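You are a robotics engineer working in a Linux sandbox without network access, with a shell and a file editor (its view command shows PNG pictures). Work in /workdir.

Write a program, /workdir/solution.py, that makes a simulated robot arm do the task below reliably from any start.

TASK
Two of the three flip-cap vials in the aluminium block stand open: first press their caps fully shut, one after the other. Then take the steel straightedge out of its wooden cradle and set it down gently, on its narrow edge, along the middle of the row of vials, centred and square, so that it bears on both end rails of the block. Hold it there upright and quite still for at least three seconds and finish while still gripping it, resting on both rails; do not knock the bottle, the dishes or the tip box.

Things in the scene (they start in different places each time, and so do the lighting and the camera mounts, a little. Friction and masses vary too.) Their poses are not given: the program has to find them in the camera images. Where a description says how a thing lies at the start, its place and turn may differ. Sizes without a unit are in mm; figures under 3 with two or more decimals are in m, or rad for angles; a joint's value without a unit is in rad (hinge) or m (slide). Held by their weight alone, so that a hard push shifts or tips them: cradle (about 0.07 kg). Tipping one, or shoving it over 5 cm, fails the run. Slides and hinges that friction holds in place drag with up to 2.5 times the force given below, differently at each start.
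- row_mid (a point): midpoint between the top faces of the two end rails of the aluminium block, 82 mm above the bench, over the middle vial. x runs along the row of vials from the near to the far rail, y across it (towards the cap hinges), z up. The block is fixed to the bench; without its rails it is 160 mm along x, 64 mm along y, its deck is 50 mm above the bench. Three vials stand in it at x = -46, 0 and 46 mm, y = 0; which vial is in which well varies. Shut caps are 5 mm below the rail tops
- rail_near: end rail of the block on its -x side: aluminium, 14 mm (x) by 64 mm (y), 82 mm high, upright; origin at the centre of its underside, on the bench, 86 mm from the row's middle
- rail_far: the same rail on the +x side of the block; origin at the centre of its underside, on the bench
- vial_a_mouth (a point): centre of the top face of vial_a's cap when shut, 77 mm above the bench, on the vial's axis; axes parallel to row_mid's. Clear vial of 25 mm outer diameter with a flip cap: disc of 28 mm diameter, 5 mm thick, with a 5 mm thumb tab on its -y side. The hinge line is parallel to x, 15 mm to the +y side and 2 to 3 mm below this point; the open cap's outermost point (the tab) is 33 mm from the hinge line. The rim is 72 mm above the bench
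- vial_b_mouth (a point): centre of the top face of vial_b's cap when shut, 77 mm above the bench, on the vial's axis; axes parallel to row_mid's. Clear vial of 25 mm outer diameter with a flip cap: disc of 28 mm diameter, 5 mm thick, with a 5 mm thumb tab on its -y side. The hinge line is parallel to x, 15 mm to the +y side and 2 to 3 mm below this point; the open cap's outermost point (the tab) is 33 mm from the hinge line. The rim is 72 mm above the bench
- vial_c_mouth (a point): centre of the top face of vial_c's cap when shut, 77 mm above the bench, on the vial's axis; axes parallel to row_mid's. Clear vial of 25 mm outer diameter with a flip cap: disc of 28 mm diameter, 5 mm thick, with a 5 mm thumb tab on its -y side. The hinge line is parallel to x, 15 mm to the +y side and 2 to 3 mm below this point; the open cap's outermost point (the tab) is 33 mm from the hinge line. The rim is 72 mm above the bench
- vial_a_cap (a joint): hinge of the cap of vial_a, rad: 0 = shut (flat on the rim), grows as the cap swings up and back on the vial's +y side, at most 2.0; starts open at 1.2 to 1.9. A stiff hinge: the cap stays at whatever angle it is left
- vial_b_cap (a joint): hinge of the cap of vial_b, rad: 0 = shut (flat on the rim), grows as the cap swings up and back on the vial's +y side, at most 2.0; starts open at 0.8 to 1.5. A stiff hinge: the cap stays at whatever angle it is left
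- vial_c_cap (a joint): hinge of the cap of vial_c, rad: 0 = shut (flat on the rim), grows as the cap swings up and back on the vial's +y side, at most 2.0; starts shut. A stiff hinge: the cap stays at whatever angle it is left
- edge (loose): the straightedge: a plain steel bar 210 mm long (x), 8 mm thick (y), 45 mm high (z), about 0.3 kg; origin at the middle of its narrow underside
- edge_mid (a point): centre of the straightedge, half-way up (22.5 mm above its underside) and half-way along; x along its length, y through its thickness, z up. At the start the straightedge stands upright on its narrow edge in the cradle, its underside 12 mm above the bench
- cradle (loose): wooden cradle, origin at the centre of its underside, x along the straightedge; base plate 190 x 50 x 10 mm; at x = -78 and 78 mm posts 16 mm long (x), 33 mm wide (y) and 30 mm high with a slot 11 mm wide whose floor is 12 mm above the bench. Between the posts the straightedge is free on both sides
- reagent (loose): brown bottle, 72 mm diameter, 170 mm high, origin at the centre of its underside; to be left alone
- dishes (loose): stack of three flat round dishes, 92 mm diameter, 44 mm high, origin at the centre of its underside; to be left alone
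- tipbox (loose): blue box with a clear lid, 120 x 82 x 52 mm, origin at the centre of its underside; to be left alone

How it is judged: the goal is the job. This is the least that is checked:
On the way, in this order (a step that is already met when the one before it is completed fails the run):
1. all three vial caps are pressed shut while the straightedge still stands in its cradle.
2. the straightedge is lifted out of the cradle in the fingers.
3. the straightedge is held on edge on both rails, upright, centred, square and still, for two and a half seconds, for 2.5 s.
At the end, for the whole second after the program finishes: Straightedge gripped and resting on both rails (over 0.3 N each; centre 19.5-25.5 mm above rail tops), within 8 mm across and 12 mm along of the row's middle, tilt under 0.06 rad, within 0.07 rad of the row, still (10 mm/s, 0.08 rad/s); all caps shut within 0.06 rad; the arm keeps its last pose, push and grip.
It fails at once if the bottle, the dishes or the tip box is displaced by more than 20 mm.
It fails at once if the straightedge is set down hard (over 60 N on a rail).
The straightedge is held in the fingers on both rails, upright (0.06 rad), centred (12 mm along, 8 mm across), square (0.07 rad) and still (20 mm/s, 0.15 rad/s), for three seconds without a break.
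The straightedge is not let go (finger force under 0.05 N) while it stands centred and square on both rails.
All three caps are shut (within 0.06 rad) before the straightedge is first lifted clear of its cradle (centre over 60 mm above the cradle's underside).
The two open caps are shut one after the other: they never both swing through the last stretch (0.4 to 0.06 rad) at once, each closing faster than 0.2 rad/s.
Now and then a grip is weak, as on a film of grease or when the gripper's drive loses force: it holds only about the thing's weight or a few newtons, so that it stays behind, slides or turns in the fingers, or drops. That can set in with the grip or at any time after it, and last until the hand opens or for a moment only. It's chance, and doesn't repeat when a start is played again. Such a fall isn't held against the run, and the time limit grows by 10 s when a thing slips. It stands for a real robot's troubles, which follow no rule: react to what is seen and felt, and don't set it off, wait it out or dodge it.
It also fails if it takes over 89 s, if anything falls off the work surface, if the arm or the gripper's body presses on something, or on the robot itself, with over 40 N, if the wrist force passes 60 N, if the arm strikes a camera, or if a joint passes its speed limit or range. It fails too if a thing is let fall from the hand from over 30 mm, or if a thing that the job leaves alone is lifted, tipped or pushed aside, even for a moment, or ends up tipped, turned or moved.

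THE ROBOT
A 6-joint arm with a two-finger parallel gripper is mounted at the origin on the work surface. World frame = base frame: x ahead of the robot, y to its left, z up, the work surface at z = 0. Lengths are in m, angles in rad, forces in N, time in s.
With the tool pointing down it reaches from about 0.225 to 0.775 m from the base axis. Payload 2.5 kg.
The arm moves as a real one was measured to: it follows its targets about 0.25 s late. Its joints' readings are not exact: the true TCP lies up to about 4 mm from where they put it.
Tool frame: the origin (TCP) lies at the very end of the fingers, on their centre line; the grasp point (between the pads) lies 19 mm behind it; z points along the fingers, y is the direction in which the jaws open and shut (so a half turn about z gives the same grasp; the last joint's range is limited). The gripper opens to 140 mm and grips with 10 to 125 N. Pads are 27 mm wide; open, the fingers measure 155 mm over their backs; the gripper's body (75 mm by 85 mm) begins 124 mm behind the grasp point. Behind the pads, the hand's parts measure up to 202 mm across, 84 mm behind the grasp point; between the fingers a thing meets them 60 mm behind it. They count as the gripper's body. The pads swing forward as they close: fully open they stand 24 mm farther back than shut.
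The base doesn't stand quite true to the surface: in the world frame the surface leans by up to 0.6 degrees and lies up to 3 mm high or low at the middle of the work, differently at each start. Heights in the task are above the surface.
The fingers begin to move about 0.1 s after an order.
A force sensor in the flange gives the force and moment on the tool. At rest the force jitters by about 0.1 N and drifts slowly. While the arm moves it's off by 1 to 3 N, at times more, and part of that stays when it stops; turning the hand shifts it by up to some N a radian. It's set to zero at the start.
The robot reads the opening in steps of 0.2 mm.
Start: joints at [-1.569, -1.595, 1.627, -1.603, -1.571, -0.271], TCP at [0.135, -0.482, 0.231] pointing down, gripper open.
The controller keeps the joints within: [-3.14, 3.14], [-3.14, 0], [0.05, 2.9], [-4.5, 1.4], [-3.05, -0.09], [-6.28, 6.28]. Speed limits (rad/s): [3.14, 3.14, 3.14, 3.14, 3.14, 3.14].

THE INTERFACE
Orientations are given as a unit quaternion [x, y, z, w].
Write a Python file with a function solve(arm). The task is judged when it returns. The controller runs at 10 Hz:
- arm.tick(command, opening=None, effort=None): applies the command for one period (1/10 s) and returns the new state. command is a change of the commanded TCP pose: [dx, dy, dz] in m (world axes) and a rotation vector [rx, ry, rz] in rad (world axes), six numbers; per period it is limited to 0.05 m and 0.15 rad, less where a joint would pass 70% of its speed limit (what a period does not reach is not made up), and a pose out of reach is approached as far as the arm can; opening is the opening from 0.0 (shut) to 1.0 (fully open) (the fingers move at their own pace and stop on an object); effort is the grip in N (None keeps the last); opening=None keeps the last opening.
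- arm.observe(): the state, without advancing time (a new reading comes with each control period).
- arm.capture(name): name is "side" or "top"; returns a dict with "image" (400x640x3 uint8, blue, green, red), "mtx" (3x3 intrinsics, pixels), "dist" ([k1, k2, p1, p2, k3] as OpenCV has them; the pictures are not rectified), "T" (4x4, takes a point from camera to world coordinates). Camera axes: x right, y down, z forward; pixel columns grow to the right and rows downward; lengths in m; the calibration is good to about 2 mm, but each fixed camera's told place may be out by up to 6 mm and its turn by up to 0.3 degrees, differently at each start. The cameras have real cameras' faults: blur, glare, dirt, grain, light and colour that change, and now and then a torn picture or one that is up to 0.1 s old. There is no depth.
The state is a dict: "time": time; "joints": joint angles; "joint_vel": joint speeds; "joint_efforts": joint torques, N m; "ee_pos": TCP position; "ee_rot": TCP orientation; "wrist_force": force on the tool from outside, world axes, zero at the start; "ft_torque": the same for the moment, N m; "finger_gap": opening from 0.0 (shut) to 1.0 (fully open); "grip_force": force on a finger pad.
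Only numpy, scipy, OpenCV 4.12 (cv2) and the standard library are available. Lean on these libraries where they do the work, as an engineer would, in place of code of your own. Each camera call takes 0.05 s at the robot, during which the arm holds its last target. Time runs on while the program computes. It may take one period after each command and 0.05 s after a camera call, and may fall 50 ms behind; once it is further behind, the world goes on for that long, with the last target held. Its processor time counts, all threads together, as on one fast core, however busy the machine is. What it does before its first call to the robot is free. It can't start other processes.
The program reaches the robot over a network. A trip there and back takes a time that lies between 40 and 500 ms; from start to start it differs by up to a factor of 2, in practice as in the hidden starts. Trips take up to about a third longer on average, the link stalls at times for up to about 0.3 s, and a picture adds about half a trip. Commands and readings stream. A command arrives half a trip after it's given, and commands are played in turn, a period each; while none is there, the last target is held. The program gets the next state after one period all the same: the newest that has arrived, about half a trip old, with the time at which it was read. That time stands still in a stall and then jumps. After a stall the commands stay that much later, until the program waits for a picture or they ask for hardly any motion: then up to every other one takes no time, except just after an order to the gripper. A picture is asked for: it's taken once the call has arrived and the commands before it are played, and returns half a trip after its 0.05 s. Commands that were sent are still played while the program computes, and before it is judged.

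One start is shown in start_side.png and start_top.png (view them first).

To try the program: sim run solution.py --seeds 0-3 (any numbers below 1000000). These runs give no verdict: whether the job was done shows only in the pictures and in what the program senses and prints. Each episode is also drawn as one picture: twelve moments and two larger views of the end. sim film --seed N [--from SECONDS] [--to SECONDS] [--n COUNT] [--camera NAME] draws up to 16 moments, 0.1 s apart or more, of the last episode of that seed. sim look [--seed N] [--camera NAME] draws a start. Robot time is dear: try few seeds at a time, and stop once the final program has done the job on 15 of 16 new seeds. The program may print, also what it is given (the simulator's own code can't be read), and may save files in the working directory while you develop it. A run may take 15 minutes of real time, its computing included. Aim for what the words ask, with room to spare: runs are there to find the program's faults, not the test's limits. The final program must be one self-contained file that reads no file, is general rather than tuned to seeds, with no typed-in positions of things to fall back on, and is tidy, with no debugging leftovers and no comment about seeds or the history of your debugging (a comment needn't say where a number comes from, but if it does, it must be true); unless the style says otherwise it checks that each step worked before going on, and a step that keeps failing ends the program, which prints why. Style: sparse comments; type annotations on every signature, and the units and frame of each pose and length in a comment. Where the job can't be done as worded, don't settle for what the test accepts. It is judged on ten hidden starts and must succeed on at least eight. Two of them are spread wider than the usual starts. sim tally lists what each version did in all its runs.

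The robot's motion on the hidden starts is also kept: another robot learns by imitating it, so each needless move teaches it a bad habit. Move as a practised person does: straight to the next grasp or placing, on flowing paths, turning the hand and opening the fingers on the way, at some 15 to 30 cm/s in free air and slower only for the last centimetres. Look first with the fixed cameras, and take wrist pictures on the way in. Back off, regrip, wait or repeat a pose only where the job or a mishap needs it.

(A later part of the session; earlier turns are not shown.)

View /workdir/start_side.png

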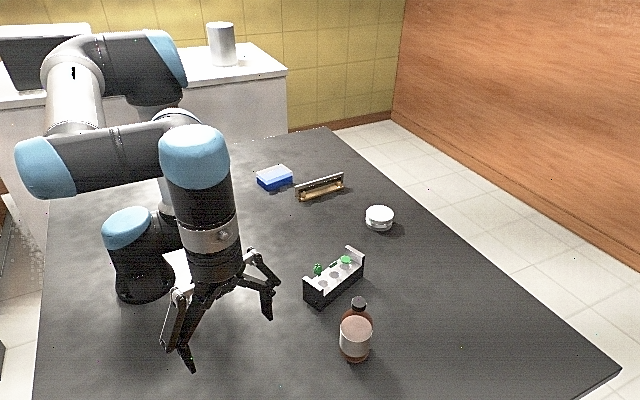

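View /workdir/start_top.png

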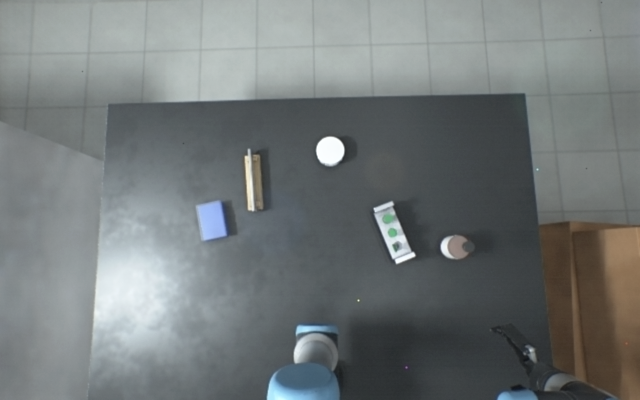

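```bash
cd /workdir; cat > harness.py <<'E'

_solve = solve
class _Log:
    def __init__(s, arm): s.arm=arm; s.ticks=[]; s.pics=[]
    def tick(s, c, opening=None, effort=None):
        r=s.arm.tick(c, opening=opening, effort=effort); s.ticks.append((np.array(c,float),opening,effort,r)); return r
    def observe(s): return s.arm.observe()
    def capture(s, n):
        r=s.arm.capture(n); s.pics.append((n,len(s.ticks),s.arm.observe(),r)); return r
def solve(arm):
    import pickle
    L=_Log(arm); s0=arm.observe()
    try: _solve(L)
    finally:
        key=int(abs(L.pics[0][3]['T'][0][3])*1e7)%100000
        print('key',key); pickle.dump((s0,L.ticks,L.pics),open(f'data/r{key}.pkl','wb'))
E
cat > exp.py <<'E'

def solve(arm):
    top,side=View([arm.capture('top')]),View([arm.capture('side')])
    c=bright_oblongs(top,5); P=[]
    for k,(shape,col,h,sh) in enumerate(((BLOCK,'green',.08,.1),(LOADED_CRADLE,'warm',.01,.4))):
        R=[]
        for g in c:
            p=top.on_plane(top.project(g.pos),(.06,.01)[k]); p[2]=0
            p,s=search(top,shape,Pose(p,g.rot),3,[-.05,0,.05]); R.append((p,s,tint(top,getattr(top,col),p,h,sh)))
        p=max(R,key=lambda r:r[1]*np.clip(r[2],0,1))[0]
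        (a,sa),(b,sb)=fit_both(top,side,shape,p)
        if k==0: e=cap_evidence(top,a)+cap_evidence(side,b)
        P.append(Pose(.65*a.pos+.35*b.pos,a.rot))
    B,C=P; shut=np.argmax(e[:,0]-e[:,8:].max(1))
    s=arm.observe(); cur=np.array([*s['ee_pos'],Pose(0,Rotation.from_quat(s['ee_rot'])).yaw])
    def step(t,o=None,e=None):
        nonlocal cur
        d=t-cur; cur=t.copy(); return arm.tick([*d[:3],0,0,d[3]],opening=o,effort=e)
    def go(p,yaw,v,o=None):
        a=cur.copy(); b=np.array([*p,yaw]); n=int(np.linalg.norm((b-a)[:3])/v*10)+3
        for i in range(1,n+1): step(a+(b-a)*(1-np.cos(np.pi*i/n))/2,o)
    def wait(n,o=None,e=None):
        for i in range(n): s=step(cur,o,e)
        return s
    def pics(): arm.capture('top'); arm.capture('side')
    def down(F,v):
        f0=wait(3)['wrist_force'][2]
        for i in range(60):
            s=step(cur-[0,0,v/10,0])
            if s['wrist_force'][2]-f0>F: break
        wait(8); pics()
    go(B.world([0,.05,.23]),B.yaw,.22,0)
    for i in range(3):
        if i==shut: continue
        x=WELLS_X[i]
        go(B.world([x,.05,.125]),B.yaw,.1); go(B.world([x,.05,.093]),B.yaw,.1); wait(4); pics()
        go(B.world([x,-.003,.091]),B.yaw,.03); down(8,.005); go(B.world([x,0,.125]),B.yaw,.1)
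    go(C.world([0,0,.125]),C.yaw,.2,.3); go(C.world([0,0,.024]),C.yaw,.1); wait(4); pics(); wait(12,0,60); pics()
    go(C.world([0,0,.125]),C.yaw,.1); wait(5); pics(); go(B.world([0,0,.125]),B.yaw,.2); go(B.world([0,0,.106]),B.yaw,.1); wait(3); pics(); down(4,.005); wait(10)
E
cat > log.py <<'E'
import pickle,sys,numpy as np
from scipy.spatial.transform import Rotation as R
s0,T,P=pickle.load(open(f'data/r{sys.argv[1]}.pkl','rb')); a,b=(float(x) for x in sys.argv[2:4])
c=s0['ee_pos'].copy(); f=lambda v,p:' '.join(f'{x:{p}}' for x in v)
for i,(d,o,e,s) in enumerate(T):
    c=c+d[:3]
    if a<=s['time']<=b: print(i,'P' if any(p[1]==i for p in P) else ' ',f"{s['time']:5.2f} c",f(c*1e3,'6.1f'),'| e',f((s['ee_pos']-c)*1e3,'5.1f'),'| F',f(s['wrist_force'],'5.1f'),'| M',f(s['ft_torque'],'5.2f'),f"| g {s['finger_gap']*140:.1f} {s['grip_force']:.1f}")
E
cat vis.py exp.py harness.py > dev.py; time sim run dev.py --seeds 0; python3 log.py 90512 3 60
```

```text
seed 0: ran (43.1 s, 0.23 s of it while the program computed)
  peaks (forces smoothed over 0.04 s; joint_speed as a share of its limit): {'wrist_N': 32.54, 'joint_speed': 0.3}
  printed:
    key 90512
seed 0 drawn, picture: /workdir/pics/film_13_0.png
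1 run
23    3.02 c  387.5  -18.6  230.5 | e -53.9 -105.3   0.3 | F  -3.3  -2.1   0.7 | M -0.00  0.09  0.01 | g 0.0 0.0
24    3.12 c  402.7    9.3  230.4 | e -52.4 -102.7   0.3 | F  -2.8  -0.4  -1.2 | M -0.03  0.11 -0.00 | g 0.0 0.0
25    3.23 c  417.7   36.7  230.4 | e -52.0 -101.9   0.4 | F  -3.1  -1.5   0.8 | M  0.00  0.10  0.01 | g 0.0 0.0
26    3.33 c  432.3   63.4  230.4 | e -51.3 -100.6   0.6 | F  -2.1  -1.3  -0.7 | M -0.01  0.12  0.01 | g 0.0 0.0
27    3.42 c  446.4   89.3  230.3 | e -50.3 -98.6   0.7 | F  -3.9  -0.6   0.0 | M -0.00  0.12  0.01 | g 0.0 0.0
28    3.52 c  460.0  114.3  230.3 | e -49.0 -96.0   0.8 | F  -2.7   0.1  -1.2 | M  0.02  0.12  0.02 | g 0.0 0.0
29    3.62 c  473.1  138.1  230.2 | e -47.4 -92.9   0.9 | F  -4.2  -1.0  -1.7 | M -0.01  0.12  0.02 | g 0.0 0.0
30    3.73 c  485.4  160.8  230.2 | e -45.6 -89.2   1.0 | F  -5.0  -0.5  -0.5 | M  0.00  0.14  0.01 | g 0.0 0.0
31    3.83 c  497.1  182.1  230.2 | e -43.6 -85.0   1.1 | F  -3.1  -0.4  -0.2 | M  0.02  0.13  0.02 | g 0.0 0.0
32    3.92 c  507.9  201.9  230.1 | e -42.3 -82.3   1.1 | F  -3.9   0.3  -1.4 | M  0.02  0.13  0.03 | g 0.0 0.0
33    4.02 c  517.9  220.2  230.1 | e -39.7 -77.1   1.1 | F  -4.8   1.2   0.1 | M  0.05  0.13  0.03 | g 0.0 0.0
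34    4.11 c  527.0  236.9  230.1 | e -37.9 -73.3   1.0 | F  -3.5  -0.9   0.3 | M -0.01  0.12  0.02 | g 0.0 0.0
35    4.22 c  535.1  251.8  230.1 | e -33.0 -63.8   0.9 | F  -3.5  -1.8   0.2 | M  0.00  0.10  0.01 | g 0.0 0.0
36    4.31 c  542.3  264.9  230.0 | e -31.5 -60.6   0.9 | F  -4.4  -0.6  -1.5 | M -0.00  0.15  0.02 | g 0.0 0.0
37    4.42 c  548.4  276.1  230.0 | e -26.5 -51.0   0.8 | F  -4.9  -0.3  -0.3 | M  0.03  0.13  0.02 | g 0.0 0.0
38    4.51 c  553.4  285.3  230.0 | e -24.4 -46.8   0.7 | F  -4.5  -1.0  -0.6 | M -0.00  0.15  0.02 | g 0.0 0.0
39    4.62 c  557.4  292.5  230.0 | e -19.5 -37.3   0.5 | F  -4.6  -1.3  -0.3 | M  0.01  0.16  0.03 | g 0.0 0.0
40    4.72 c  560.2  297.7  230.0 | e -15.8 -30.2   0.4 | F  -4.8  -0.6  -0.4 | M  0.02  0.16  0.03 | g 0.0 0.0
41    4.83 c  561.9  300.9  230.0 | e -12.0 -22.9   0.3 | F  -4.7  -0.7  -1.0 | M  0.01  0.13  0.02 | g 0.0 0.0
42    4.92 c  562.5  301.9  230.0 | e  -8.1 -15.5   0.2 | F  -4.6  -0.2  -0.4 | M  0.03  0.15  0.03 | g 0.0 0.0
43    5.02 c  562.5  301.9  228.5 | e  -5.0  -9.6   1.6 | F  -5.1  -1.1  -0.6 | M  0.01  0.17  0.03 | g 0.0 0.0
44    5.12 c  562.5  301.9  224.0 | e  -2.5  -4.8   6.1 | F  -6.0  -1.1  -0.7 | M -0.00  0.16  0.03 | g 0.0 0.0
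45    5.22 c  562.5  301.9  216.8 | e  -1.2  -2.3  12.8 | F  -5.1  -1.4   0.4 | M -0.01  0.17  0.03 | g 0.0 0.0
46    5.32 c  562.5  301.9  207.3 | e  -0.6  -1.1  20.9 | F  -4.9  -1.1  -0.6 | M -0.02  0.16  0.02 | g 0.0 0.0
47    5.42 c  562.5  301.9  196.1 | e  -0.2  -0.5  28.3 | F  -5.3  -1.3   0.2 | M -0.04  0.18  0.03 | g 0.0 0.0
48    5.53 c  562.5  301.9  183.8 | e   0.0  -0.2  34.9 | F  -4.9  -1.7   0.6 | M -0.04  0.16  0.03 | g 0.0 0.0
49    5.62 c  562.5  301.9  171.2 | e   0.2  -0.0  39.5 | F  -5.4  -0.4  -0.2 | M -0.03  0.18  0.04 | g 0.0 0.0
50    5.72 c  562.5  301.9  158.9 | e   0.2   0.0  41.9 | F  -3.7  -1.7   1.1 | M -0.03  0.13  0.02 | g 0.0 0.0
51    5.83 c  562.5  301.9  147.7 | e   0.3   0.1  42.0 | F  -4.9  -1.2  -0.0 | M -0.02  0.18  0.03 | g 0.0 0.0
52    5.92 c  562.5  301.9  138.2 | e   0.3   0.1  40.6 | F  -4.4  -2.0   0.2 | M -0.06  0.18  0.03 | g 0.0 0.0
53    6.03 c  562.5  301.9  131.0 | e   0.3   0.1  35.3 | F  -5.3  -0.0   0.2 | M -0.00  0.19  0.04 | g 0.0 0.0
54    6.12 c  562.5  301.9  126.5 | e   0.3   0.1  29.7 | F  -5.2  -0.6  -0.6 | M -0.03  0.17  0.03 | g 0.0 0.0
55    6.22 c  562.5  301.9  125.0 | e   0.2   0.0  20.5 | F  -5.4  -2.2  -0.6 | M -0.06  0.16  0.02 | g 0.0 0.0
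56    6.32 c  562.5  301.9  122.8 | e   0.1   0.0  15.2 | F  -5.5  -0.9   0.2 | M -0.01  0.17  0.03 | g 0.0 0.0
57    6.41 c  562.5  301.9  117.0 | e   0.1   0.0  15.4 | F  -4.9  -1.1  -0.3 | M -0.04  0.16  0.02 | g 0.0 0.0
58    6.52 c  562.5  301.9  109.0 | e   0.0   0.0  19.1 | F  -5.5  -1.2  -0.2 | M -0.02  0.17  0.03 | g 0.0 0.0
59    6.62 c  562.5  301.9  101.0 | e   0.1   0.0  23.4 | F  -5.3  -0.2   0.3 | M -0.01  0.19  0.04 | g 0.0 0.0
60    6.72 c  562.5  301.9   95.1 | e   0.1   0.0  24.5 | F  -4.9  -0.7   0.2 | M -0.00  0.17  0.03 | g 0.0 0.0
61    6.83 c  562.5  301.9   93.0 | e   0.1   0.0  19.8 | F  -4.6  -0.8  -0.1 | M -0.02  0.18  0.03 | g 0.0 0.0
62    6.91 c  562.5  301.9   93.0 | e   0.1   0.0  14.0 | F  -5.6  -0.2   0.8 | M -0.01  0.16  0.03 | g 0.0 0.0
63    7.03 c  562.5  301.9   93.0 | e   0.0   0.0   7.2 | F  -5.0  -1.5  -1.1 | M -0.04  0.18  0.03 | g 0.0 0.0
64    7.12 c  562.5  301.9   93.0 | e   0.0  -0.0   3.6 | F  -5.6  -0.5   0.4 | M -0.01  0.18  0.04 | g 0.0 0.0
65    7.22 c  562.5  301.9   93.0 | e  -0.0  -0.0   1.8 | F  -5.1  -0.1  -0.3 | M  0.01  0.16  0.03 | g 0.0 0.0
66 P  7.76 c  562.3  301.6   93.0 | e   0.1   0.3   0.0 | F  -4.2  -0.6  -0.6 | M -0.02  0.15  0.03 | g 0.0 0.0
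67    7.86 c  561.9  300.8   92.9 | e   0.6   1.1   0.1 | F  -4.3  -0.8  -0.5 | M -0.02  0.14  0.02 | g 0.0 0.0
68    7.95 c  561.1  299.4   92.9 | e   1.3   2.4   0.1 | F  -4.1  -0.6  -0.5 | M -0.02  0.15  0.02 | g 0.0 0.0
69    8.06 c  560.1  297.4   92.8 | e   2.2   4.1   0.2 | F  -3.9  -0.5  -0.6 | M -0.02  0.14  0.03 | g 0.0 0.0
70    8.16 c  558.9  295.0   92.7 | e   3.1   5.8   0.3 | F  -4.2  -0.6  -0.3 | M -0.00  0.14  0.02 | g 0.0 0.0
71    8.25 c  557.4  292.2   92.6 | e   4.0   7.5   0.3 | F  -4.8  -1.1   0.3 | M -0.01  0.17  0.03 | g 0.0 0.0
72    8.34 c  555.8  289.1   92.4 | e   4.9   9.2   0.4 | F  -5.2  -1.0   1.0 | M -0.02  0.17  0.02 | g 0.0 0.0
73    8.45 c  554.0  285.7   92.3 | e   5.5  10.4   0.4 | F  -5.2  -0.4   0.4 | M -0.01  0.16  0.02 | g 0.0 0.0
74    8.56 c  552.1  282.1   92.1 | e   5.9  11.3   0.5 | F  -4.7  -0.2   0.1 | M  0.01  0.16  0.03 | g 0.0 0.0
75    8.66 c  550.2  278.5   92.0 | e   6.4  12.1   0.5 | F  -5.2  -1.3  -0.8 | M -0.02  0.17  0.03 | g 0.0 0.0
76    8.76 c  548.2  274.8   91.8 | e   6.8  12.8   0.7 | F  -2.9   2.6   2.4 | M  0.87 -0.19  0.03 | g -0.0 1.4
77    8.86 c  546.4  271.2   91.7 | e   7.1  13.1   1.0 | F  -3.7   2.0   2.2 | M  0.80 -0.26  0.03 | g -0.0 1.4
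78    8.96 c  544.6  267.8   91.5 | e   7.0  13.0   1.0 | F  -3.5   2.1   3.3 | M  1.15 -0.44  0.06 | g -0.0 2.1
79    9.06 c  542.9  264.7   91.4 | e   6.9  12.7   1.2 | F  -4.9   2.0   4.0 | M  1.01 -0.21  0.05 | g -0.0 2.2
80    9.15 c  541.4  261.9   91.3 | e   6.5  12.1   0.9 | F  -2.0   2.5  -1.2 | M  1.04 -0.74  0.05 | g -0.0 1.5
81    9.26 c  540.2  259.5   91.2 | e   5.7  10.8   0.7 | F  -3.3   2.5   0.4 | M  1.10 -0.46  0.04 | g -0.0 1.4
82    9.35 c  539.2  257.6   91.1 | e   5.2   9.8   0.6 | F  -2.3   2.5  -0.0 | M  1.01 -0.41  0.04 | g -0.0 1.3
83    9.45 c  538.4  256.1   91.0 | e   4.4   8.2   0.6 | F  -3.7   2.1   0.2 | M  0.92 -0.32  0.03 | g -0.0 1.2
84    9.56 c  538.0  255.3   91.0 | e   3.4   6.2   0.5 | F  -3.4   1.7   0.2 | M  0.80 -0.27  0.02 | g -0.0 1.1
85    9.65 c  537.8  255.0   91.0 | e   2.5   4.6   0.4 | F  -3.8   0.5   0.9 | M  0.72 -0.23  0.02 | g -0.0 1.0
86    9.75 c  537.8  255.0   91.0 | e   1.6   2.9   0.3 | F  -4.0   0.3   0.5 | M  0.66 -0.21  0.02 | g -0.0 0.9
87    9.84 c  537.8  255.0   91.0 | e   1.0   1.7   0.3 | F  -3.5   0.7   1.2 | M  0.65 -0.20  0.02 | g -0.0 0.9
88    9.96 c  537.8  255.0   91.0 | e   0.5   0.9   0.2 | F  -3.8   0.3   1.3 | M  0.62 -0.19  0.03 | g -0.0 0.9
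89   10.06 c  537.8  255.0   90.5 | e   0.3   0.6   0.7 | F  -4.1   0.5   1.7 | M  0.39 -0.02  0.03 | g -0.0 0.7
90   10.16 c  537.8  255.0   90.0 | e   0.2   0.3   1.2 | F  -4.1   0.4   1.9 | M  0.39 -0.02  0.02 | g -0.0 0.7
91   10.26 c  537.8  255.0   89.5 | e   0.2   0.2   1.6 | F  -4.5   0.3   1.8 | M  0.38 -0.03  0.02 | g -0.0 0.7
92   10.35 c  537.8  255.0   89.0 | e   0.2   0.2   1.9 | F  -4.4  -0.4   1.9 | M  0.28  0.04  0.03 | g -0.0 0.8
93   10.44 c  537.8  255.0   88.5 | e   0.2   0.1   2.0 | F  -4.9  -0.2   2.5 | M  0.12  0.16  0.02 | g -0.0 1.0
94   10.56 c  537.8  255.0   88.0 | e   0.1   0.0   2.0 | F  -5.7  -1.0   2.9 | M -0.15  0.38  0.03 | g 0.0 1.2
95   10.66 c  537.8  255.0   87.5 | e   0.1  -0.1   2.0 | F  -5.5  -2.4   3.4 | M -0.44  0.58  0.03 | g 0.0 1.5
96   10.75 c  537.8  255.0   87.0 | e   0.0  -0.2   2.1 | F  -7.0  -2.7   3.9 | M -0.70  0.80  0.03 | g 0.0 1.7
97   10.86 c  537.8  255.0   86.5 | e   0.1  -0.1   2.0 | F  -5.8  -1.7   3.6 | M -0.38  0.45  0.03 | g 0.0 1.1
98   10.95 c  537.8  255.0   86.0 | e   0.1  -0.1   2.1 | F  -5.7  -1.8   3.0 | M -0.43  0.45  0.03 | g 0.0 1.1
99   11.05 c  537.8  255.0   85.5 | e   0.1  -0.1   2.1 | F  -5.5  -1.8   2.8 | M -0.46  0.44  0.03 | g 0.0 1.1
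100   11.15 c  537.8  255.0   85.0 | e   0.1  -0.1   2.1 | F  -6.1  -2.1   2.2 | M -0.49  0.46  0.03 | g 0.0 1.1
101   11.26 c  537.8  255.0   84.5 | e   0.1  -0.1   2.0 | F  -6.4  -2.7   2.4 | M -0.51  0.48  0.04 | g 0.0 1.1
102   11.36 c  537.8  255.0   84.0 | e   0.1  -0.2   2.0 | F  -6.7  -2.2   2.2 | M -0.54  0.49  0.03 | g 0.0 1.1
103   11.46 c  537.8  255.0   83.5 | e   0.1  -0.2   2.0 | F  -5.9  -2.5   2.2 | M -0.54  0.49  0.03 | g 0.0 1.2
104   11.55 c  537.8  255.0   83.0 | e   0.1  -0.2   2.1 | F  -6.0  -1.9   2.3 | M -0.55  0.50  0.02 | g 0.0 1.2
105   11.66 c  537.8  255.0   82.5 | e   0.1  -0.2   2.0 | F  -6.2  -2.4   2.7 | M -0.57  0.50  0.03 | g 0.0 1.2
106   11.76 c  537.8  255.0   82.0 | e   0.1  -0.2   2.0 | F  -6.1  -2.5   2.6 | M -0.61  0.51  0.04 | g 0.0 1.2
107   11.86 c  537.8  255.0   81.5 | e   0.1  -0.2   2.0 | F  -5.8  -2.3   2.5 | M -0.62  0.49  0.03 | g 0.0 1.2
108   11.95 c  537.8  255.0   81.0 | e   0.1  -0.2   2.0 | F  -5.1  -2.6   1.9 | M -0.64  0.49  0.03 | g 0.0 1.2
109   12.05 c  537.8  255.0   80.5 | e   0.1  -0.2   2.0 | F  -5.9  -2.7   1.8 | M -0.66  0.51  0.03 | g 0.0 1.2
110   12.16 c  537.8  255.0   80.0 | e   0.1  -0.2   2.0 | F  -5.6  -2.4   2.1 | M -0.68  0.52  0.03 | g 0.0 1.2
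111   12.25 c  537.8  255.0   79.5 | e   0.1  -0.2   2.0 | F  -5.7  -2.4   2.2 | M -0.68  0.54  0.04 | g 0.0 1.2
112   12.34 c  537.8  255.0   79.0 | e   0.0  -0.2   2.0 | F  -6.0  -2.4   2.3 | M -0.68  0.57  0.05 | g 0.0 1.2
113   12.46 c  537.8  255.0   78.5 | e   0.1  -0.3   2.0 | F  -6.5  -2.4   2.3 | M -0.73  0.59  0.04 | g 0.0 1.3
114   12.56 c  537.8  255.0   78.0 | e   0.1  -0.2   2.0 | F  -6.2  -2.2   3.8 | M -0.61  0.64  0.04 | g -0.0 2.0
115   12.66 c  537.8  255.0   77.5 | e   0.1  -0.2   2.3 | F  -8.7  -3.0  11.3 | M -0.90  1.70  0.06 | g 0.0 5.5
116   12.76 c  537.8  255.0   77.5 | e   0.2  -0.2   2.2 | F -11.6  -3.9  16.8 | M -1.15  2.58  0.06 | g 0.0 8.3
117   12.85 c  537.8  255.0   77.5 | e   0.2  -0.2   2.1 | F -13.9  -4.6  21.8 | M -1.39  3.38  0.07 | g 0.0 11.0
118   12.95 c  537.8  255.0   77.5 | e   0.3  -0.1   2.0 | F -15.9  -5.4  25.6 | M -1.59  4.02  0.08 | g 0.0 13.0
119   13.05 c  537.8  255.0   77.5 | e   0.3  -0.1   2.0 | F -16.5  -5.8  27.7 | M -1.70  4.35  0.09 | g 0.0 13.9
120   13.14 c  537.8  255.0   77.5 | e   0.3  -0.1   1.9 | F -16.7  -5.8  28.7 | M -1.75  4.50  0.09 | g 0.0 14.4
121   13.26 c  537.8  255.0   77.5 | e   0.3  -0.1   1.9 | F -16.9  -6.0  29.1 | M -1.77  4.58  0.10 | g 0.0 14.6
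122   13.36 c  537.8  255.0   77.5 | e   0.3  -0.1   1.9 | F -17.4  -5.8  29.2 | M -1.79  4.61  0.10 | g 0.0 14.7
123   13.45 c  537.8  255.0   77.5 | e   0.3  -0.1   1.9 | F -17.5  -5.9  29.5 | M -1.78  4.63  0.11 | g 0.0 14.7
124 P 13.99 c  537.9  255.1   79.8 | e   0.2  -0.3  -0.4 | F -17.3  -6.2  29.6 | M -1.79  4.64  0.10 | g 0.0 14.8
125   14.09 c  538.1  255.5   86.4 | e   0.0  -0.6  -7.0 | F -16.8  -6.0  27.6 | M -1.73  4.42  0.09 | g 0.0 13.9
126   14.19 c  538.4  256.0   96.0 | e  -0.4  -1.1 -16.3 | F -12.3  -4.9  15.9 | M -1.35  2.84  0.07 | g 0.0 8.0
127   14.28 c  538.7  256.6  106.5 | e  -0.8  -1.5 -25.9 | F  -5.0  -0.8  -0.8 | M -0.02  0.16  0.02 | g -0.0 0.0
128   14.38 c  539.0  257.2  116.0 | e  -1.0  -1.8 -31.0 | F  -5.0  -1.7  -0.8 | M -0.03  0.17  0.03 | g -0.0 0.0
129   14.49 c  539.2  257.5  122.6 | e  -0.8  -1.7 -29.8 | F  -4.8  -0.7  -0.5 | M -0.02  0.16  0.02 | g -0.0 0.0
130   14.59 c  539.2  257.7  125.0 | e  -0.5  -1.3 -23.4 | F  -4.9  -0.8  -1.4 | M -0.04  0.18  0.03 | g -0.0 0.0
131   14.69 c  541.2  258.3  125.0 | e  -2.2  -1.5 -14.9 | F  -5.0  -0.6  -0.8 | M -0.02  0.17  0.04 | g -0.0 0.0
132   14.79 c  546.7  260.3  125.0 | e  -7.5  -3.1  -8.1 | F  -4.8  -1.1  -0.1 | M -0.04  0.17  0.02 | g -0.0 0.0
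133   14.88 c  555.2  263.4  125.0 | e -15.5  -5.8  -4.2 | F  -5.1  -1.7  -0.7 | M -0.05  0.19  0.02 | g -0.0 0.0
134   14.99 c  565.7  267.1  125.0 | e -23.9  -8.6  -1.8 | F  -5.6  -0.9  -0.3 | M -0.05  0.24  0.03 | g -0.0 0.0
135   15.09 c  576.8  271.1  125.0 | e -30.7 -11.0  -0.8 | F  -6.3  -0.6   0.4 | M -0.05  0.24  0.03 | g -0.0 0.0
136   15.19 c  587.2  274.8  125.0 | e -34.3 -12.3  -0.2 | F  -4.8  -0.6   0.6 | M -0.05  0.20  0.04 | g -0.0 0.0
137   15.28 c  595.7  277.8  125.0 | e -35.6 -12.8   0.0 | F  -5.1  -1.2  -0.7 | M -0.03  0.21  0.03 | g -0.0 0.0
138   15.39 c  601.3  279.8  125.0 | e -29.8 -10.7   0.2 | F  -5.1  -1.6  -0.2 | M -0.02  0.19  0.03 | g -0.0 0.0
139   15.49 c  603.2  280.5  125.0 | e -22.0  -7.9   0.2 | F  -5.8  -1.1   0.2 | M -0.01  0.16  0.02 | g -0.0 0.0
140   15.59 c  603.2  280.5  122.8 | e -13.6  -4.9   2.3 | F  -4.3  -1.4  -0.3 | M -0.02  0.11  0.03 | g -0.0 0.0
141   15.68 c  603.2  280.5  117.0 | e  -7.7  -2.8   8.1 | F  -3.6  -0.3  -0.5 | M  0.01  0.11  0.03 | g -0.0 0.0
142   15.79 c  603.2  280.5  109.0 | e  -3.5  -1.3  15.5 | F  -4.5  -0.2  -0.7 | M  0.00  0.14  0.04 | g -0.0 0.0
143   15.89 c  603.2  280.5  101.0 | e  -1.6  -0.6  21.4 | F  -5.3  -0.4  -0.0 | M -0.01  0.17  0.03 | g -0.0 0.0
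144   15.99 c  603.2  280.5   95.1 | e  -0.6  -0.3  22.9 | F  -5.7  -0.5   0.4 | M -0.01  0.18  0.03 | g -0.0 0.0
145   16.07 c  603.2  280.5   93.0 | e  -0.3  -0.1  20.0 | F  -4.6  -0.8   0.3 | M -0.02  0.15  0.02 | g -0.0 0.0
146   16.19 c  603.2  280.5   93.0 | e  -0.1  -0.0  12.3 | F  -3.9  -1.2  -0.6 | M -0.04  0.15  0.02 | g -0.0 0.0
147   16.29 c  603.2  280.5   93.0 | e  -0.1  -0.0   6.8 | F  -5.2  -1.1  -0.3 | M -0.02  0.18  0.04 | g -0.0 0.0
148   16.39 c  603.2  280.5   93.0 | e  -0.0  -0.0   3.3 | F  -5.8  -1.3  -0.2 | M -0.04  0.18  0.03 | g -0.0 0.0
149   16.48 c  603.2  280.5   93.0 | e  -0.0  -0.0   1.6 | F  -4.5  -0.8  -0.6 | M -0.01  0.15  0.03 | g -0.0 0.0
150 P 17.06 c  603.1  280.2   93.0 | e   0.2   0.3   0.0 | F  -4.7  -0.3  -0.3 | M -0.01  0.16  0.03 | g -0.0 0.0
151   17.14 c  602.6  279.4   92.9 | e   0.6   1.1   0.1 | F  -4.7  -0.3  -0.4 | M -0.02  0.16  0.03 | g -0.0 0.0
152   17.25 c  601.9  278.0   92.9 | e   1.3   2.4   0.1 | F  -5.3  -0.4  -0.6 | M -0.02  0.17  0.03 | g -0.0 0.0
153   17.36 c  600.9  276.0   92.8 | e   2.2   4.1   0.2 | F  -5.0  -1.0  -0.6 | M -0.02  0.16  0.02 | g -0.0 0.0
< truncated lines 138-220 >
....4  125.0 | e  -4.8 130.7  -0.0 | F  -6.4  -4.4   0.0 | M -0.13  0.23  0.06 | g 42.0 0.0
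237   26.22 c  602.0 -228.7  125.0 | e  -4.3 118.7   0.1 | F  -8.0  -2.9  -1.5 | M -0.15  0.25  0.07 | g 42.0 0.0
238   26.31 c  602.5 -240.0  125.0 | e  -3.8 107.2   0.1 | F  -7.0  -4.3  -0.5 | M -0.16  0.24  0.04 | g 42.0 0.0
239   26.42 c  602.9 -248.2  125.0 | e  -3.2  90.2   0.1 | F  -6.8  -5.3   0.0 | M -0.18  0.25  0.07 | g 42.0 0.0
240   26.51 c  603.2 -253.2  125.0 | e  -2.7  75.7   0.1 | F  -7.0  -3.7   0.1 | M -0.17  0.25  0.08 | g 42.0 0.0
241   26.62 c  603.2 -254.8  125.0 | e  -1.9  56.8   0.1 | F  -8.2  -4.3  -0.6 | M -0.21  0.24  0.06 | g 42.0 0.0
242   26.71 c  603.2 -254.8  123.5 | e  -1.4  41.7   1.5 | F  -7.5  -4.6  -0.6 | M -0.19  0.25  0.07 | g 42.0 0.0
243   26.82 c  603.2 -254.8  119.2 | e  -0.9  26.9   5.9 | F  -8.4  -5.6   0.2 | M -0.21  0.25  0.08 | g 42.0 0.0
244   26.92 c  603.2 -254.8  112.3 | e  -0.5  16.3  12.7 | F  -7.5  -4.8  -0.9 | M -0.23  0.24  0.07 | g 42.0 0.0
245   26.92 c  603.2 -254.8  103.2 | e  -0.5  16.3  21.9 | F  -7.5  -4.8  -0.9 | M -0.23  0.24  0.07 | g 42.0 0.0
246   26.92 c  603.2 -254.8   92.4 | e  -0.5  16.3  32.6 | F  -7.5  -4.8  -0.9 | M -0.23  0.24  0.07 | g 42.0 0.0
247   27.20 c  603.2 -254.8   80.6 | e  -0.0   2.2  43.3 | F  -7.8  -5.0   0.1 | M -0.17  0.24  0.07 | g 42.0 0.0
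248   27.32 c  603.2 -254.8   68.4 | e   0.1   0.9  52.4 | F  -6.9  -4.8  -0.7 | M -0.18  0.24  0.08 | g 42.0 0.0
249   27.42 c  603.2 -254.8   56.6 | e   0.1   0.3  59.1 | F  -7.2  -4.9   1.0 | M -0.15  0.23  0.07 | g 42.0 0.0
250   27.51 c  603.2 -254.8   45.8 | e   0.2   0.1  63.4 | F  -6.9  -4.3   1.0 | M -0.16  0.26  0.08 | g 42.0 0.0
251   27.62 c  603.2 -254.8   36.7 | e   0.2  -0.1  62.7 | F  -7.8  -4.5   0.2 | M -0.16  0.28  0.08 | g 42.0 0.0
252   27.72 c  603.2 -254.8   29.8 | e   0.2  -0.1  59.1 | F  -7.4  -4.8  -0.3 | M -0.19  0.25  0.07 | g 42.0 0.0
253   27.82 c  603.2 -254.8   25.5 | e   0.2  -0.2  52.1 | F  -7.3  -4.8  -0.1 | M -0.18  0.25  0.07 | g 42.0 0.0
254   27.92 c  603.2 -254.8   24.0 | e   0.2  -0.2  42.1 | F  -7.1  -5.8  -0.2 | M -0.17  0.25  0.08 | g 42.0 0.0
255   28.01 c  603.2 -254.8   24.0 | e   0.2  -0.2  32.0 | F  -7.5  -4.9  -0.3 | M -0.14  0.26  0.08 | g 42.0 0.0
256   28.12 c  603.2 -254.8   24.0 | e   0.1  -0.1  21.3 | F  -8.0  -4.8   0.1 | M -0.16  0.26  0.08 | g 42.0 0.0
257   28.22 c  603.2 -254.8   24.0 | e   0.1  -0.1  13.2 | F  -8.4  -4.8  -0.5 | M -0.17  0.27  0.08 | g 42.0 0.0
258   28.31 c  603.2 -254.8   24.0 | e   0.0  -0.0   7.6 | F  -7.7  -5.1  -0.2 | M -0.17  0.25  0.07 | g 42.0 0.0
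259 P 29.03 c  603.2 -254.8   24.0 | e   0.0  -0.0   0.0 | F  -6.9  -4.9  -0.0 | M -0.16  0.23  0.07 | g 42.0 0.0
260   29.13 c  603.2 -254.8   24.0 | e   0.0  -0.0   0.0 | F  -7.2  -4.9   0.1 | M -0.16  0.24  0.06 | g 42.0 0.0
261   29.23 c  603.2 -254.8   24.0 | e   0.0   0.0   0.0 | F  -6.9  -4.6  -0.2 | M -0.17  0.23  0.07 | g 21.6 0.0
262   29.33 c  603.2 -254.8   24.0 | e   0.1  -0.1   0.2 | F  -7.0  -5.2   1.8 | M -0.14  0.19  0.06 | g 5.9 60.3
263   29.43 c  603.2 -254.8   24.0 | e   0.1  -0.1   0.2 | F  -7.0  -5.0   1.7 | M -0.20  0.22  0.08 | g 5.9 60.2
264   29.52 c  603.2 -254.8   24.0 | e   0.1  -0.1   0.2 | F  -6.9  -5.1   1.6 | M -0.20  0.23  0.08 | g 5.9 60.2
265   29.63 c  603.2 -254.8   24.0 | e   0.1  -0.1   0.2 | F  -7.0  -5.3   1.7 | M -0.20  0.22  0.07 | g 5.9 60.2
266   29.73 c  603.2 -254.8   24.0 | e   0.1  -0.1   0.2 | F  -6.9  -5.1   1.9 | M -0.20  0.22  0.08 | g 5.9 60.2
267   29.82 c  603.2 -254.8   24.0 | e   0.1  -0.1   0.2 | F  -7.1  -4.8   1.9 | M -0.20  0.23  0.08 | g 5.9 60.2
268   29.93 c  603.2 -254.8   24.0 | e   0.1  -0.1   0.2 | F  -6.9  -5.1   1.8 | M -0.19  0.22  0.09 | g 5.9 60.2
269   30.02 c  603.2 -254.8   24.0 | e   0.1  -0.1   0.2 | F  -7.0  -5.1   1.6 | M -0.19  0.22  0.08 | g 5.9 60.2
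270   30.12 c  603.2 -254.8   24.0 | e   0.1  -0.1   0.2 | F  -7.0  -4.8   1.8 | M -0.20  0.23  0.08 | g 5.9 60.2
271 P 30.81 c  603.2 -254.8   25.5 | e   0.1  -0.1  -1.3 | F  -7.2  -5.1   2.1 | M -0.20  0.23  0.08 | g 5.9 60.2
272   30.91 c  603.2 -254.8   29.8 | e   0.1  -0.1  -5.6 | F  -6.8  -5.4   0.8 | M -0.29  0.08  0.08 | g 5.9 60.1
273   31.01 c  603.2 -254.8   36.7 | e  -0.1   0.1 -12.3 | F  -6.7  -5.1  -3.5 | M -0.17  0.23  0.08 | g 5.9 59.7
274   31.10 c  603.2 -254.8   45.8 | e  -0.3   0.2 -20.2 | F  -7.5  -5.1  -3.0 | M -0.16  0.26  0.08 | g 5.9 59.6
275   31.21 c  603.2 -254.8   56.6 | e  -0.3   0.2 -27.3 | F  -7.3  -5.1  -4.0 | M -0.18  0.25  0.06 | g 5.9 59.6
276   31.31 c  603.2 -254.8   68.4 | e  -0.2   0.2 -33.7 | F  -6.5  -4.5  -4.6 | M -0.17  0.25  0.07 | g 5.9 59.6
277   31.41 c  603.2 -254.8   80.6 | e  -0.2   0.1 -38.6 | F  -7.3  -4.9  -3.7 | M -0.18  0.24  0.08 | g 5.9 59.6
278   31.51 c  603.2 -254.8   92.4 | e  -0.1   0.1 -41.3 | F  -8.3  -4.6  -3.3 | M -0.18  0.28  0.08 | g 5.9 59.6
279   31.61 c  603.2 -254.8  103.2 | e  -0.0   0.0 -41.6 | F  -7.7  -5.3  -3.5 | M -0.20  0.27  0.08 | g 5.9 59.6
280   31.70 c  603.2 -254.8  112.3 | e   0.0   0.0 -40.4 | F  -7.1  -4.7  -3.7 | M -0.18  0.24  0.07 | g 5.9 59.6
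281   31.81 c  603.2 -254.8  119.2 | e   0.1  -0.0 -34.9 | F  -7.6  -5.2  -2.8 | M -0.20  0.28  0.09 | g 5.9 59.6
282   31.82 c  603.2 -254.8  123.5 | e   0.1  -0.1 -38.3 | F  -6.7  -4.9  -3.1 | M -0.18  0.27  0.08 | g 5.9 59.6
283   32.00 c  603.2 -254.8  125.0 | e   0.1  -0.1 -21.0 | F  -7.5  -4.6  -3.5 | M -0.16  0.26  0.07 | g 5.9 59.6
284   32.11 c  603.2 -254.8  125.0 | e   0.1  -0.1 -13.2 | F  -7.4  -5.0  -3.2 | M -0.19  0.26  0.06 | g 5.9 59.6
285   32.20 c  603.2 -254.8  125.0 | e  -0.0   0.0  -9.3 | F  -7.7  -5.1  -3.8 | M -0.17  0.28  0.08 | g 5.9 59.6
286   32.31 c  603.2 -254.8  125.0 | e  -0.1   0.0  -5.5 | F  -6.7  -5.1  -4.1 | M -0.15  0.26  0.08 | g 5.9 59.6
287   32.40 c  603.2 -254.8  125.0 | e  -0.1   0.1  -3.1 | F  -7.4  -4.2  -3.5 | M -0.15  0.26  0.07 | g 5.9 59.6
288   32.50 c  603.2 -254.8  125.0 | e  -0.1   0.1  -1.6 | F  -7.8  -4.4  -3.8 | M -0.18  0.27  0.08 | g 5.9 59.6
289 P 33.08 c  603.0 -253.2  125.0 | e   0.0  -1.5  -0.4 | F  -7.7  -5.7  -3.3 | M -0.19  0.27  0.08 | g 5.9 59.6
290   33.19 c  602.4 -248.4  125.0 | e   0.6  -6.3  -0.4 | F  -7.5  -5.6  -3.1 | M -0.21  0.28  0.08 | g 5.9 59.6
291   33.29 c  601.4 -240.4  125.0 | e   1.6 -13.7  -0.4 | F  -7.7  -5.4  -3.2 | M -0.23  0.26  0.08 | g 5.9 59.6
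292   33.38 c  600.1 -229.4  125.0 | e   2.7 -23.1  -0.4 | F  -7.5  -5.3  -3.2 | M -0.24  0.26  0.08 | g 5.9 59.6
293   33.49 c  598.3 -215.5  125.0 | e   3.9 -32.7  -0.4 | F  -7.7  -5.1  -3.6 | M -0.28  0.26  0.08 | g 5.9 59.6
294   33.58 c  596.3 -198.9  125.0 | e   5.3 -43.3  -0.4 | F  -7.6  -6.0  -3.6 | M -0.28  0.26  0.09 | g 5.9 59.6
295   33.69 c  593.9 -179.8  125.0 | e   6.5 -52.1  -0.4 | F  -7.1  -5.3  -3.1 | M -0.27  0.25  0.07 | g 5.9 59.6
296   33.79 c  591.2 -158.3  125.0 | e   7.7 -61.0  -0.3 | F  -6.2  -6.5  -2.3 | M -0.26  0.24  0.08 | g 5.9 59.6
297   33.89 c  588.3 -134.9  125.0 | e   8.8 -69.2  -0.3 | F  -7.3  -6.9  -2.1 | M -0.28  0.27  0.08 | g 5.9 59.7
298   33.99 c  585.1 -109.8  125.0 | e   9.9 -76.6  -0.2 | F  -6.8  -6.0  -3.3 | M -0.26  0.24  0.07 | g 5.9 59.7
299   34.09 c  581.8  -83.2  125.0 | e  10.9 -82.9  -0.2 | F  -6.5  -5.1  -2.5 | M -0.22  0.23  0.06 | g 5.9 59.7
300   34.19 c  578.4  -55.6  125.0 | e  11.7 -88.5  -0.2 | F  -7.7  -5.2  -4.6 | M -0.12  0.26  0.06 | g 5.9 59.7
301   34.29 c  574.8  -27.3  125.0 | e  12.6 -94.4  -0.2 | F  -7.2  -4.5  -3.4 | M -0.19  0.24  0.07 | g 5.9 59.7
302   34.39 c  571.2    1.4  125.0 | e  13.3 -98.8  -0.2 | F  -8.0  -4.7  -4.3 | M -0.18  0.24  0.05 | g 5.9 59.7
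303   34.49 c  567.7   30.1  125.0 | e  13.7 -101.4  -0.2 | F  -6.4  -3.8  -3.1 | M -0.15  0.24  0.06 | g 5.9 59.7
304   34.59 c  564.1   58.4  125.0 | e  14.0 -102.5  -0.2 | F  -7.3  -4.1  -3.9 | M -0.12  0.23  0.05 | g 5.9 59.7
305   34.68 c  560.7   86.0  125.0 | e  14.3 -104.5  -0.2 | F  -6.6  -3.4  -2.6 | M -0.09  0.23  0.05 | g 5.9 59.7
306   34.77 c  557.3  112.6  125.0 | e  14.5 -105.1  -0.2 | F  -6.0  -1.8  -2.6 | M -0.07  0.24  0.05 | g 5.9 59.7
307   34.89 c  554.2  137.7  125.0 | e  13.5 -97.4  -0.2 | F  -6.7  -0.8  -3.1 | M -0.05  0.22  0.04 | g 5.9 59.7
308   34.98 c  551.3  161.2  125.0 | e  13.5 -97.8  -0.2 | F  -7.4  -3.0  -3.4 | M -0.04  0.24  0.05 | g 5.9 59.7
309   35.09 c  548.6  182.6  125.0 | e  12.2 -87.8  -0.3 | F  -4.6  -2.9  -3.7 | M -0.03  0.22  0.03 | g 5.9 59.7
310   35.19 c  546.2  201.8  125.0 | e  11.3 -81.3  -0.3 | F  -5.8  -2.1  -2.8 | M -0.01  0.23  0.04 | g 5.9 59.7
311   35.29 c  544.1  218.4  125.0 | e  10.2 -73.8  -0.3 | F  -7.4  -1.5  -2.5 | M  0.01  0.22  0.04 | g 5.9 59.7
312   35.39 c  542.4  232.3  125.0 | e   9.0 -65.3  -0.3 | F  -5.3  -1.4  -3.5 | M  0.01  0.20  0.03 | g 5.9 59.7
313   35.48 c  541.0  243.3  125.0 | e   8.1 -59.2  -0.3 | F  -6.9  -1.9  -3.3 | M -0.00  0.21  0.03 | g 5.9 59.7
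314   35.59 c  540.0  251.2  125.0 | e   6.2 -45.9  -0.3 | F  -5.2  -1.8  -3.2 | M  0.05  0.21  0.05 | g 5.9 59.7
315   35.69 c  539.4  256.0  125.0 | e   4.8 -35.3  -0.3 | F  -5.1  -0.4  -3.1 | M  0.08  0.21  0.04 | g 5.9 59.7
316   35.77 c  539.2  257.7  125.0 | e   3.5 -26.2  -0.3 | F  -4.4  -0.8  -3.8 | M  0.03  0.20  0.02 | g 5.9 59.7
317   35.88 c  539.2  257.7  122.2 | e   2.0 -15.1   2.5 | F  -5.4  -1.2  -2.9 | M  0.06  0.20  0.02 | g 5.9 59.7
318   35.98 c  539.2  257.7  115.5 | e   1.0  -8.1   9.2 | F  -4.6  -0.6  -2.4 | M  0.07  0.18  0.03 | g 5.9 59.7
319   36.08 c  539.2  257.7  108.8 | e   0.4  -4.2  15.5 | F  -4.6  -0.6  -2.7 | M  0.06  0.17  0.03 | g 5.9 59.7
320   36.19 c  539.2  257.7  106.0 | e   0.1  -1.7  15.8 | F  -4.7  -0.6  -2.7 | M  0.02  0.16  0.02 | g 5.9 59.7
321   36.29 c  539.2  257.7  106.0 | e  -0.1  -0.8  11.4 | F  -5.3  -0.4  -3.8 | M  0.03  0.18  0.04 | g 5.9 59.7
322   36.39 c  539.2  257.7  106.0 | e  -0.1  -0.4   6.6 | F  -5.5  -1.1  -3.7 | M -0.02  0.20  0.03 | g 5.9 59.6
323   36.49 c  539.2  257.7  106.0 | e  -0.2  -0.2   3.2 | F  -5.5  -0.7  -3.9 | M  0.00  0.20  0.04 | g 5.9 59.6
324 P 37.03 c  539.2  257.7  106.0 | e  -0.2  -0.1  -0.3 | F  -5.0  -0.7  -3.3 | M -0.00  0.18  0.03 | g 5.9 59.6
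325   37.13 c  539.2  257.7  106.0 | e  -0.2  -0.0  -0.3 | F  -5.1  -0.7  -3.1 | M -0.01  0.18  0.03 | g 5.9 59.6
326   37.23 c  539.2  257.7  106.0 | e  -0.2  -0.1  -0.3 | F  -5.3  -0.5  -2.7 | M  0.00  0.19  0.03 | g 5.9 59.6
327   37.33 c  539.2  257.7  105.5 | e  -0.2  -0.0   0.2 | F  -5.1  -1.1  -3.0 | M  0.01  0.18  0.03 | g 5.9 59.6
328   37.43 c  539.2  257.7  105.0 | e  -0.2  -0.0   0.7 | F  -5.1  -0.7  -2.6 | M -0.01  0.18  0.03 | g 5.9 59.6
329   37.53 c  539.2  257.7  104.5 | e  -0.2  -0.1   1.1 | F  -5.1  -0.8  -2.7 | M -0.01  0.18  0.03 | g 5.9 59.6
330   37.63 c  539.2  257.7  104.0 | e  -0.2  -0.0   1.3 | F  -4.8  -1.3  -3.0 | M -0.02  0.18  0.03 | g 5.9 59.6
331   37.73 c  539.2  257.7  103.5 | e  -0.2  -0.1   1.4 | F  -5.5  -1.0  -2.6 | M -0.01  0.19  0.03 | g 5.9 59.6
332   37.82 c  539.2  257.7  103.0 | e  -0.2  -0.0   1.6 | F  -5.3  -1.0  -2.7 | M -0.01  0.19  0.04 | g 5.9 59.6
333   37.92 c  539.2  257.7  102.5 | e  -0.2  -0.0   1.5 | F  -5.1  -1.3  -2.8 | M -0.00  0.18  0.03 | g 5.9 59.6
334   38.02 c  539.2  257.7  102.0 | e  -0.2  -0.1   1.6 | F  -5.4  -0.8  -3.0 | M -0.01  0.20  0.03 | g 5.9 59.6
335   38.12 c  539.2  257.7  101.5 | e  -0.2  -0.0   1.5 | F  -5.3  -1.6  -2.8 | M -0.02  0.18  0.02 | g 5.9 59.7
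336   38.23 c  539.2  257.7  101.0 | e  -0.2  -0.0   1.5 | F  -4.7  -1.7  -2.9 | M -0.03  0.17  0.02 | g 5.9 59.6
337   38.33 c  539.2  257.7  100.5 | e  -0.2  -0.1   1.5 | F  -3.9  -1.2  -3.4 | M -0.02  0.14  0.01 | g 5.9 59.6
338   38.43 c  539.2  257.7  100.0 | e  -0.2  -0.0   1.5 | F  -4.2  -1.7  -2.7 | M -0.03  0.16  0.02 | g 5.9 59.6
339   38.53 c  539.2  257.7   99.5 | e  -0.2  -0.0   1.5 | F  -4.5  -0.8  -2.8 | M -0.01  0.16  0.02 | g 5.9 59.6
340   38.63 c  539.2  257.7   99.0 | e  -0.2  -0.1   1.5 | F  -5.0  -0.7  -3.5 | M -0.02  0.18  0.03 | g 5.9 59.6
341   38.73 c  539.2  257.7   98.5 | e  -0.2  -0.0   1.5 | F  -4.4  -0.6  -3.2 | M -0.01  0.16  0.03 | g 5.9 59.6
342   38.83 c  539.2  257.7   98.0 | e  -0.2  -0.0   1.6 | F  -4.6  -0.8  -3.6 | M -0.02  0.17  0.02 | g 5.9 59.6
343   38.93 c  539.2  257.7   97.5 | e  -0.2  -0.1   1.5 | F  -4.5  -0.6  -3.7 | M -0.00  0.17  0.02 | g 5.9 59.6
344   39.03 c  539.2  257.7   97.0 | e  -0.2  -0.1   1.5 | F  -4.6  -0.7  -3.4 | M  0.01  0.16  0.02 | g 5.9 59.6
345   39.13 c  539.2  257.7   96.5 | e  -0.2  -0.1   1.5 | F  -4.8   0.3  -3.2 | M  0.02  0.17  0.03 | g 5.9 59.6
346   39.23 c  539.2  257.7   96.0 | e  -0.2  -0.1   1.5 | F  -5.3   0.2  -3.2 | M  0.02  0.19  0.04 | g 5.9 59.7
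347   39.33 c  539.2  257.7   95.5 | e  -0.1  -0.0   1.7 | F  -5.0  -0.4  -0.2 | M -0.04  0.34  0.06 | g 5.9 59.9
348   39.42 c  539.2  257.7   95.0 | e   0.0   0.0   2.0 | F  -6.4  -0.9   5.5 | M -0.05  0.87  0.04 | g 5.9 60.6
349   39.53 c  539.2  257.7   95.0 | e   0.2   0.1   2.0 | F  -7.3  -0.9  10.4 | M -0.06  1.24  0.03 | g 5.9 61.2
350   39.63 c  539.2  257.7   95.0 | e   0.5   0.2   1.9 | F  -8.1  -0.7  15.6 | M -0.06  1.57  0.05 | g 5.9 61.8
351   39.73 c  539.2  257.7   95.0 | e   0.6   0.2   1.8 | F  -8.7  -0.8  18.8 | M -0.07  1.76  0.03 | g 5.9 62.1
352   39.83 c  539.2  257.7   95.0 | e   0.7   0.3   1.8 | F  -8.7  -0.6  20.0 | M -0.07  1.86  0.04 | g 5.9 62.3
353   39.93 c  539.2  257.7   95.0 | e   0.7   0.3   1.8 | F  -9.0  -0.7  21.3 | M -0.06  1.91  0.02 | g 5.9 62.4
354   40.03 c  539.2  257.7   95.0 | e   0.8   0.3   1.8 | F  -9.2  -0.5  21.0 | M -0.09  1.97  0.01 | g 5.9 62.4
355   40.13 c  539.2  257.7   95.0 | e   0.7   0.3   1.8 | F  -9.2  -0.7  21.0 | M -0.10  1.99  0.03 | g 5.9 62.4
356   40.23 c  539.2  257.7   95.0 | e   0.8   0.3   1.8 | F  -9.2  -0.7  21.4 | M -0.08  2.01  0.03 | g 5.9 62.5
357 P 40.78 c  539.2  257.7   95.0 | e   0.7   0.3   1.8 | F  -9.2  -0.7  21.4 | M -0.09  2.02  0.03 | g 5.9 62.5
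358   40.88 c  539.2  257.7   95.0 | e   0.8   0.3   1.8 | F  -9.4  -0.5  21.7 | M -0.09  2.01  0.03 | g 5.9 62.5
359   40.98 c  539.2  257.7   95.0 | e   0.8   0.3   1.8 | F  -9.4  -0.7  21.0 | M -0.09  2.01  0.03 | g 5.9 62.5
360   41.08 c  539.2  257.7   95.0 | e   0.8   0.3   1.8 | F  -9.5  -0.8  21.5 | M -0.10  2.02  0.03 | g 5.9 62.5
361   41.17 c  539.2  257.7   95.0 | e   0.8   0.3   1.8 | F  -9.5  -0.5  21.7 | M -0.10  2.01  0.03 | g 5.9 62.5
362   41.28 c  539.2  257.7   95.0 | e   0.8   0.3   1.8 | F  -9.3  -0.9  21.3 | M -0.10  2.01  0.04 | g 5.9 62.5
363   41.38 c  539.2  257.7   95.0 | e   0.7   0.3   1.8 | F  -9.4  -0.8  21.4 | M -0.10  2.01  0.02 | g 5.9 62.5
364   41.48 c  539.2  257.7   95.0 | e   0.8   0.3   1.8 | F  -9.2  -0.2  21.5 | M -0.10  2.02  0.03 | g 5.9 62.5
365   41.58 c  539.2  257.7   95.0 | e   0.8   0.3   1.8 | F  -9.1  -0.8  21.4 | M -0.08  2.02  0.03 | g 5.9 62.5
366   41.68 c  539.2  257.7   95.0 | e   0.8   0.3   1.8 | F  -9.7  -0.4  21.6 | M -0.10  2.02  0.03 | g 5.9 62.5

real	0m42.979s
user	0m0.038s
sys	0m0.008s
```

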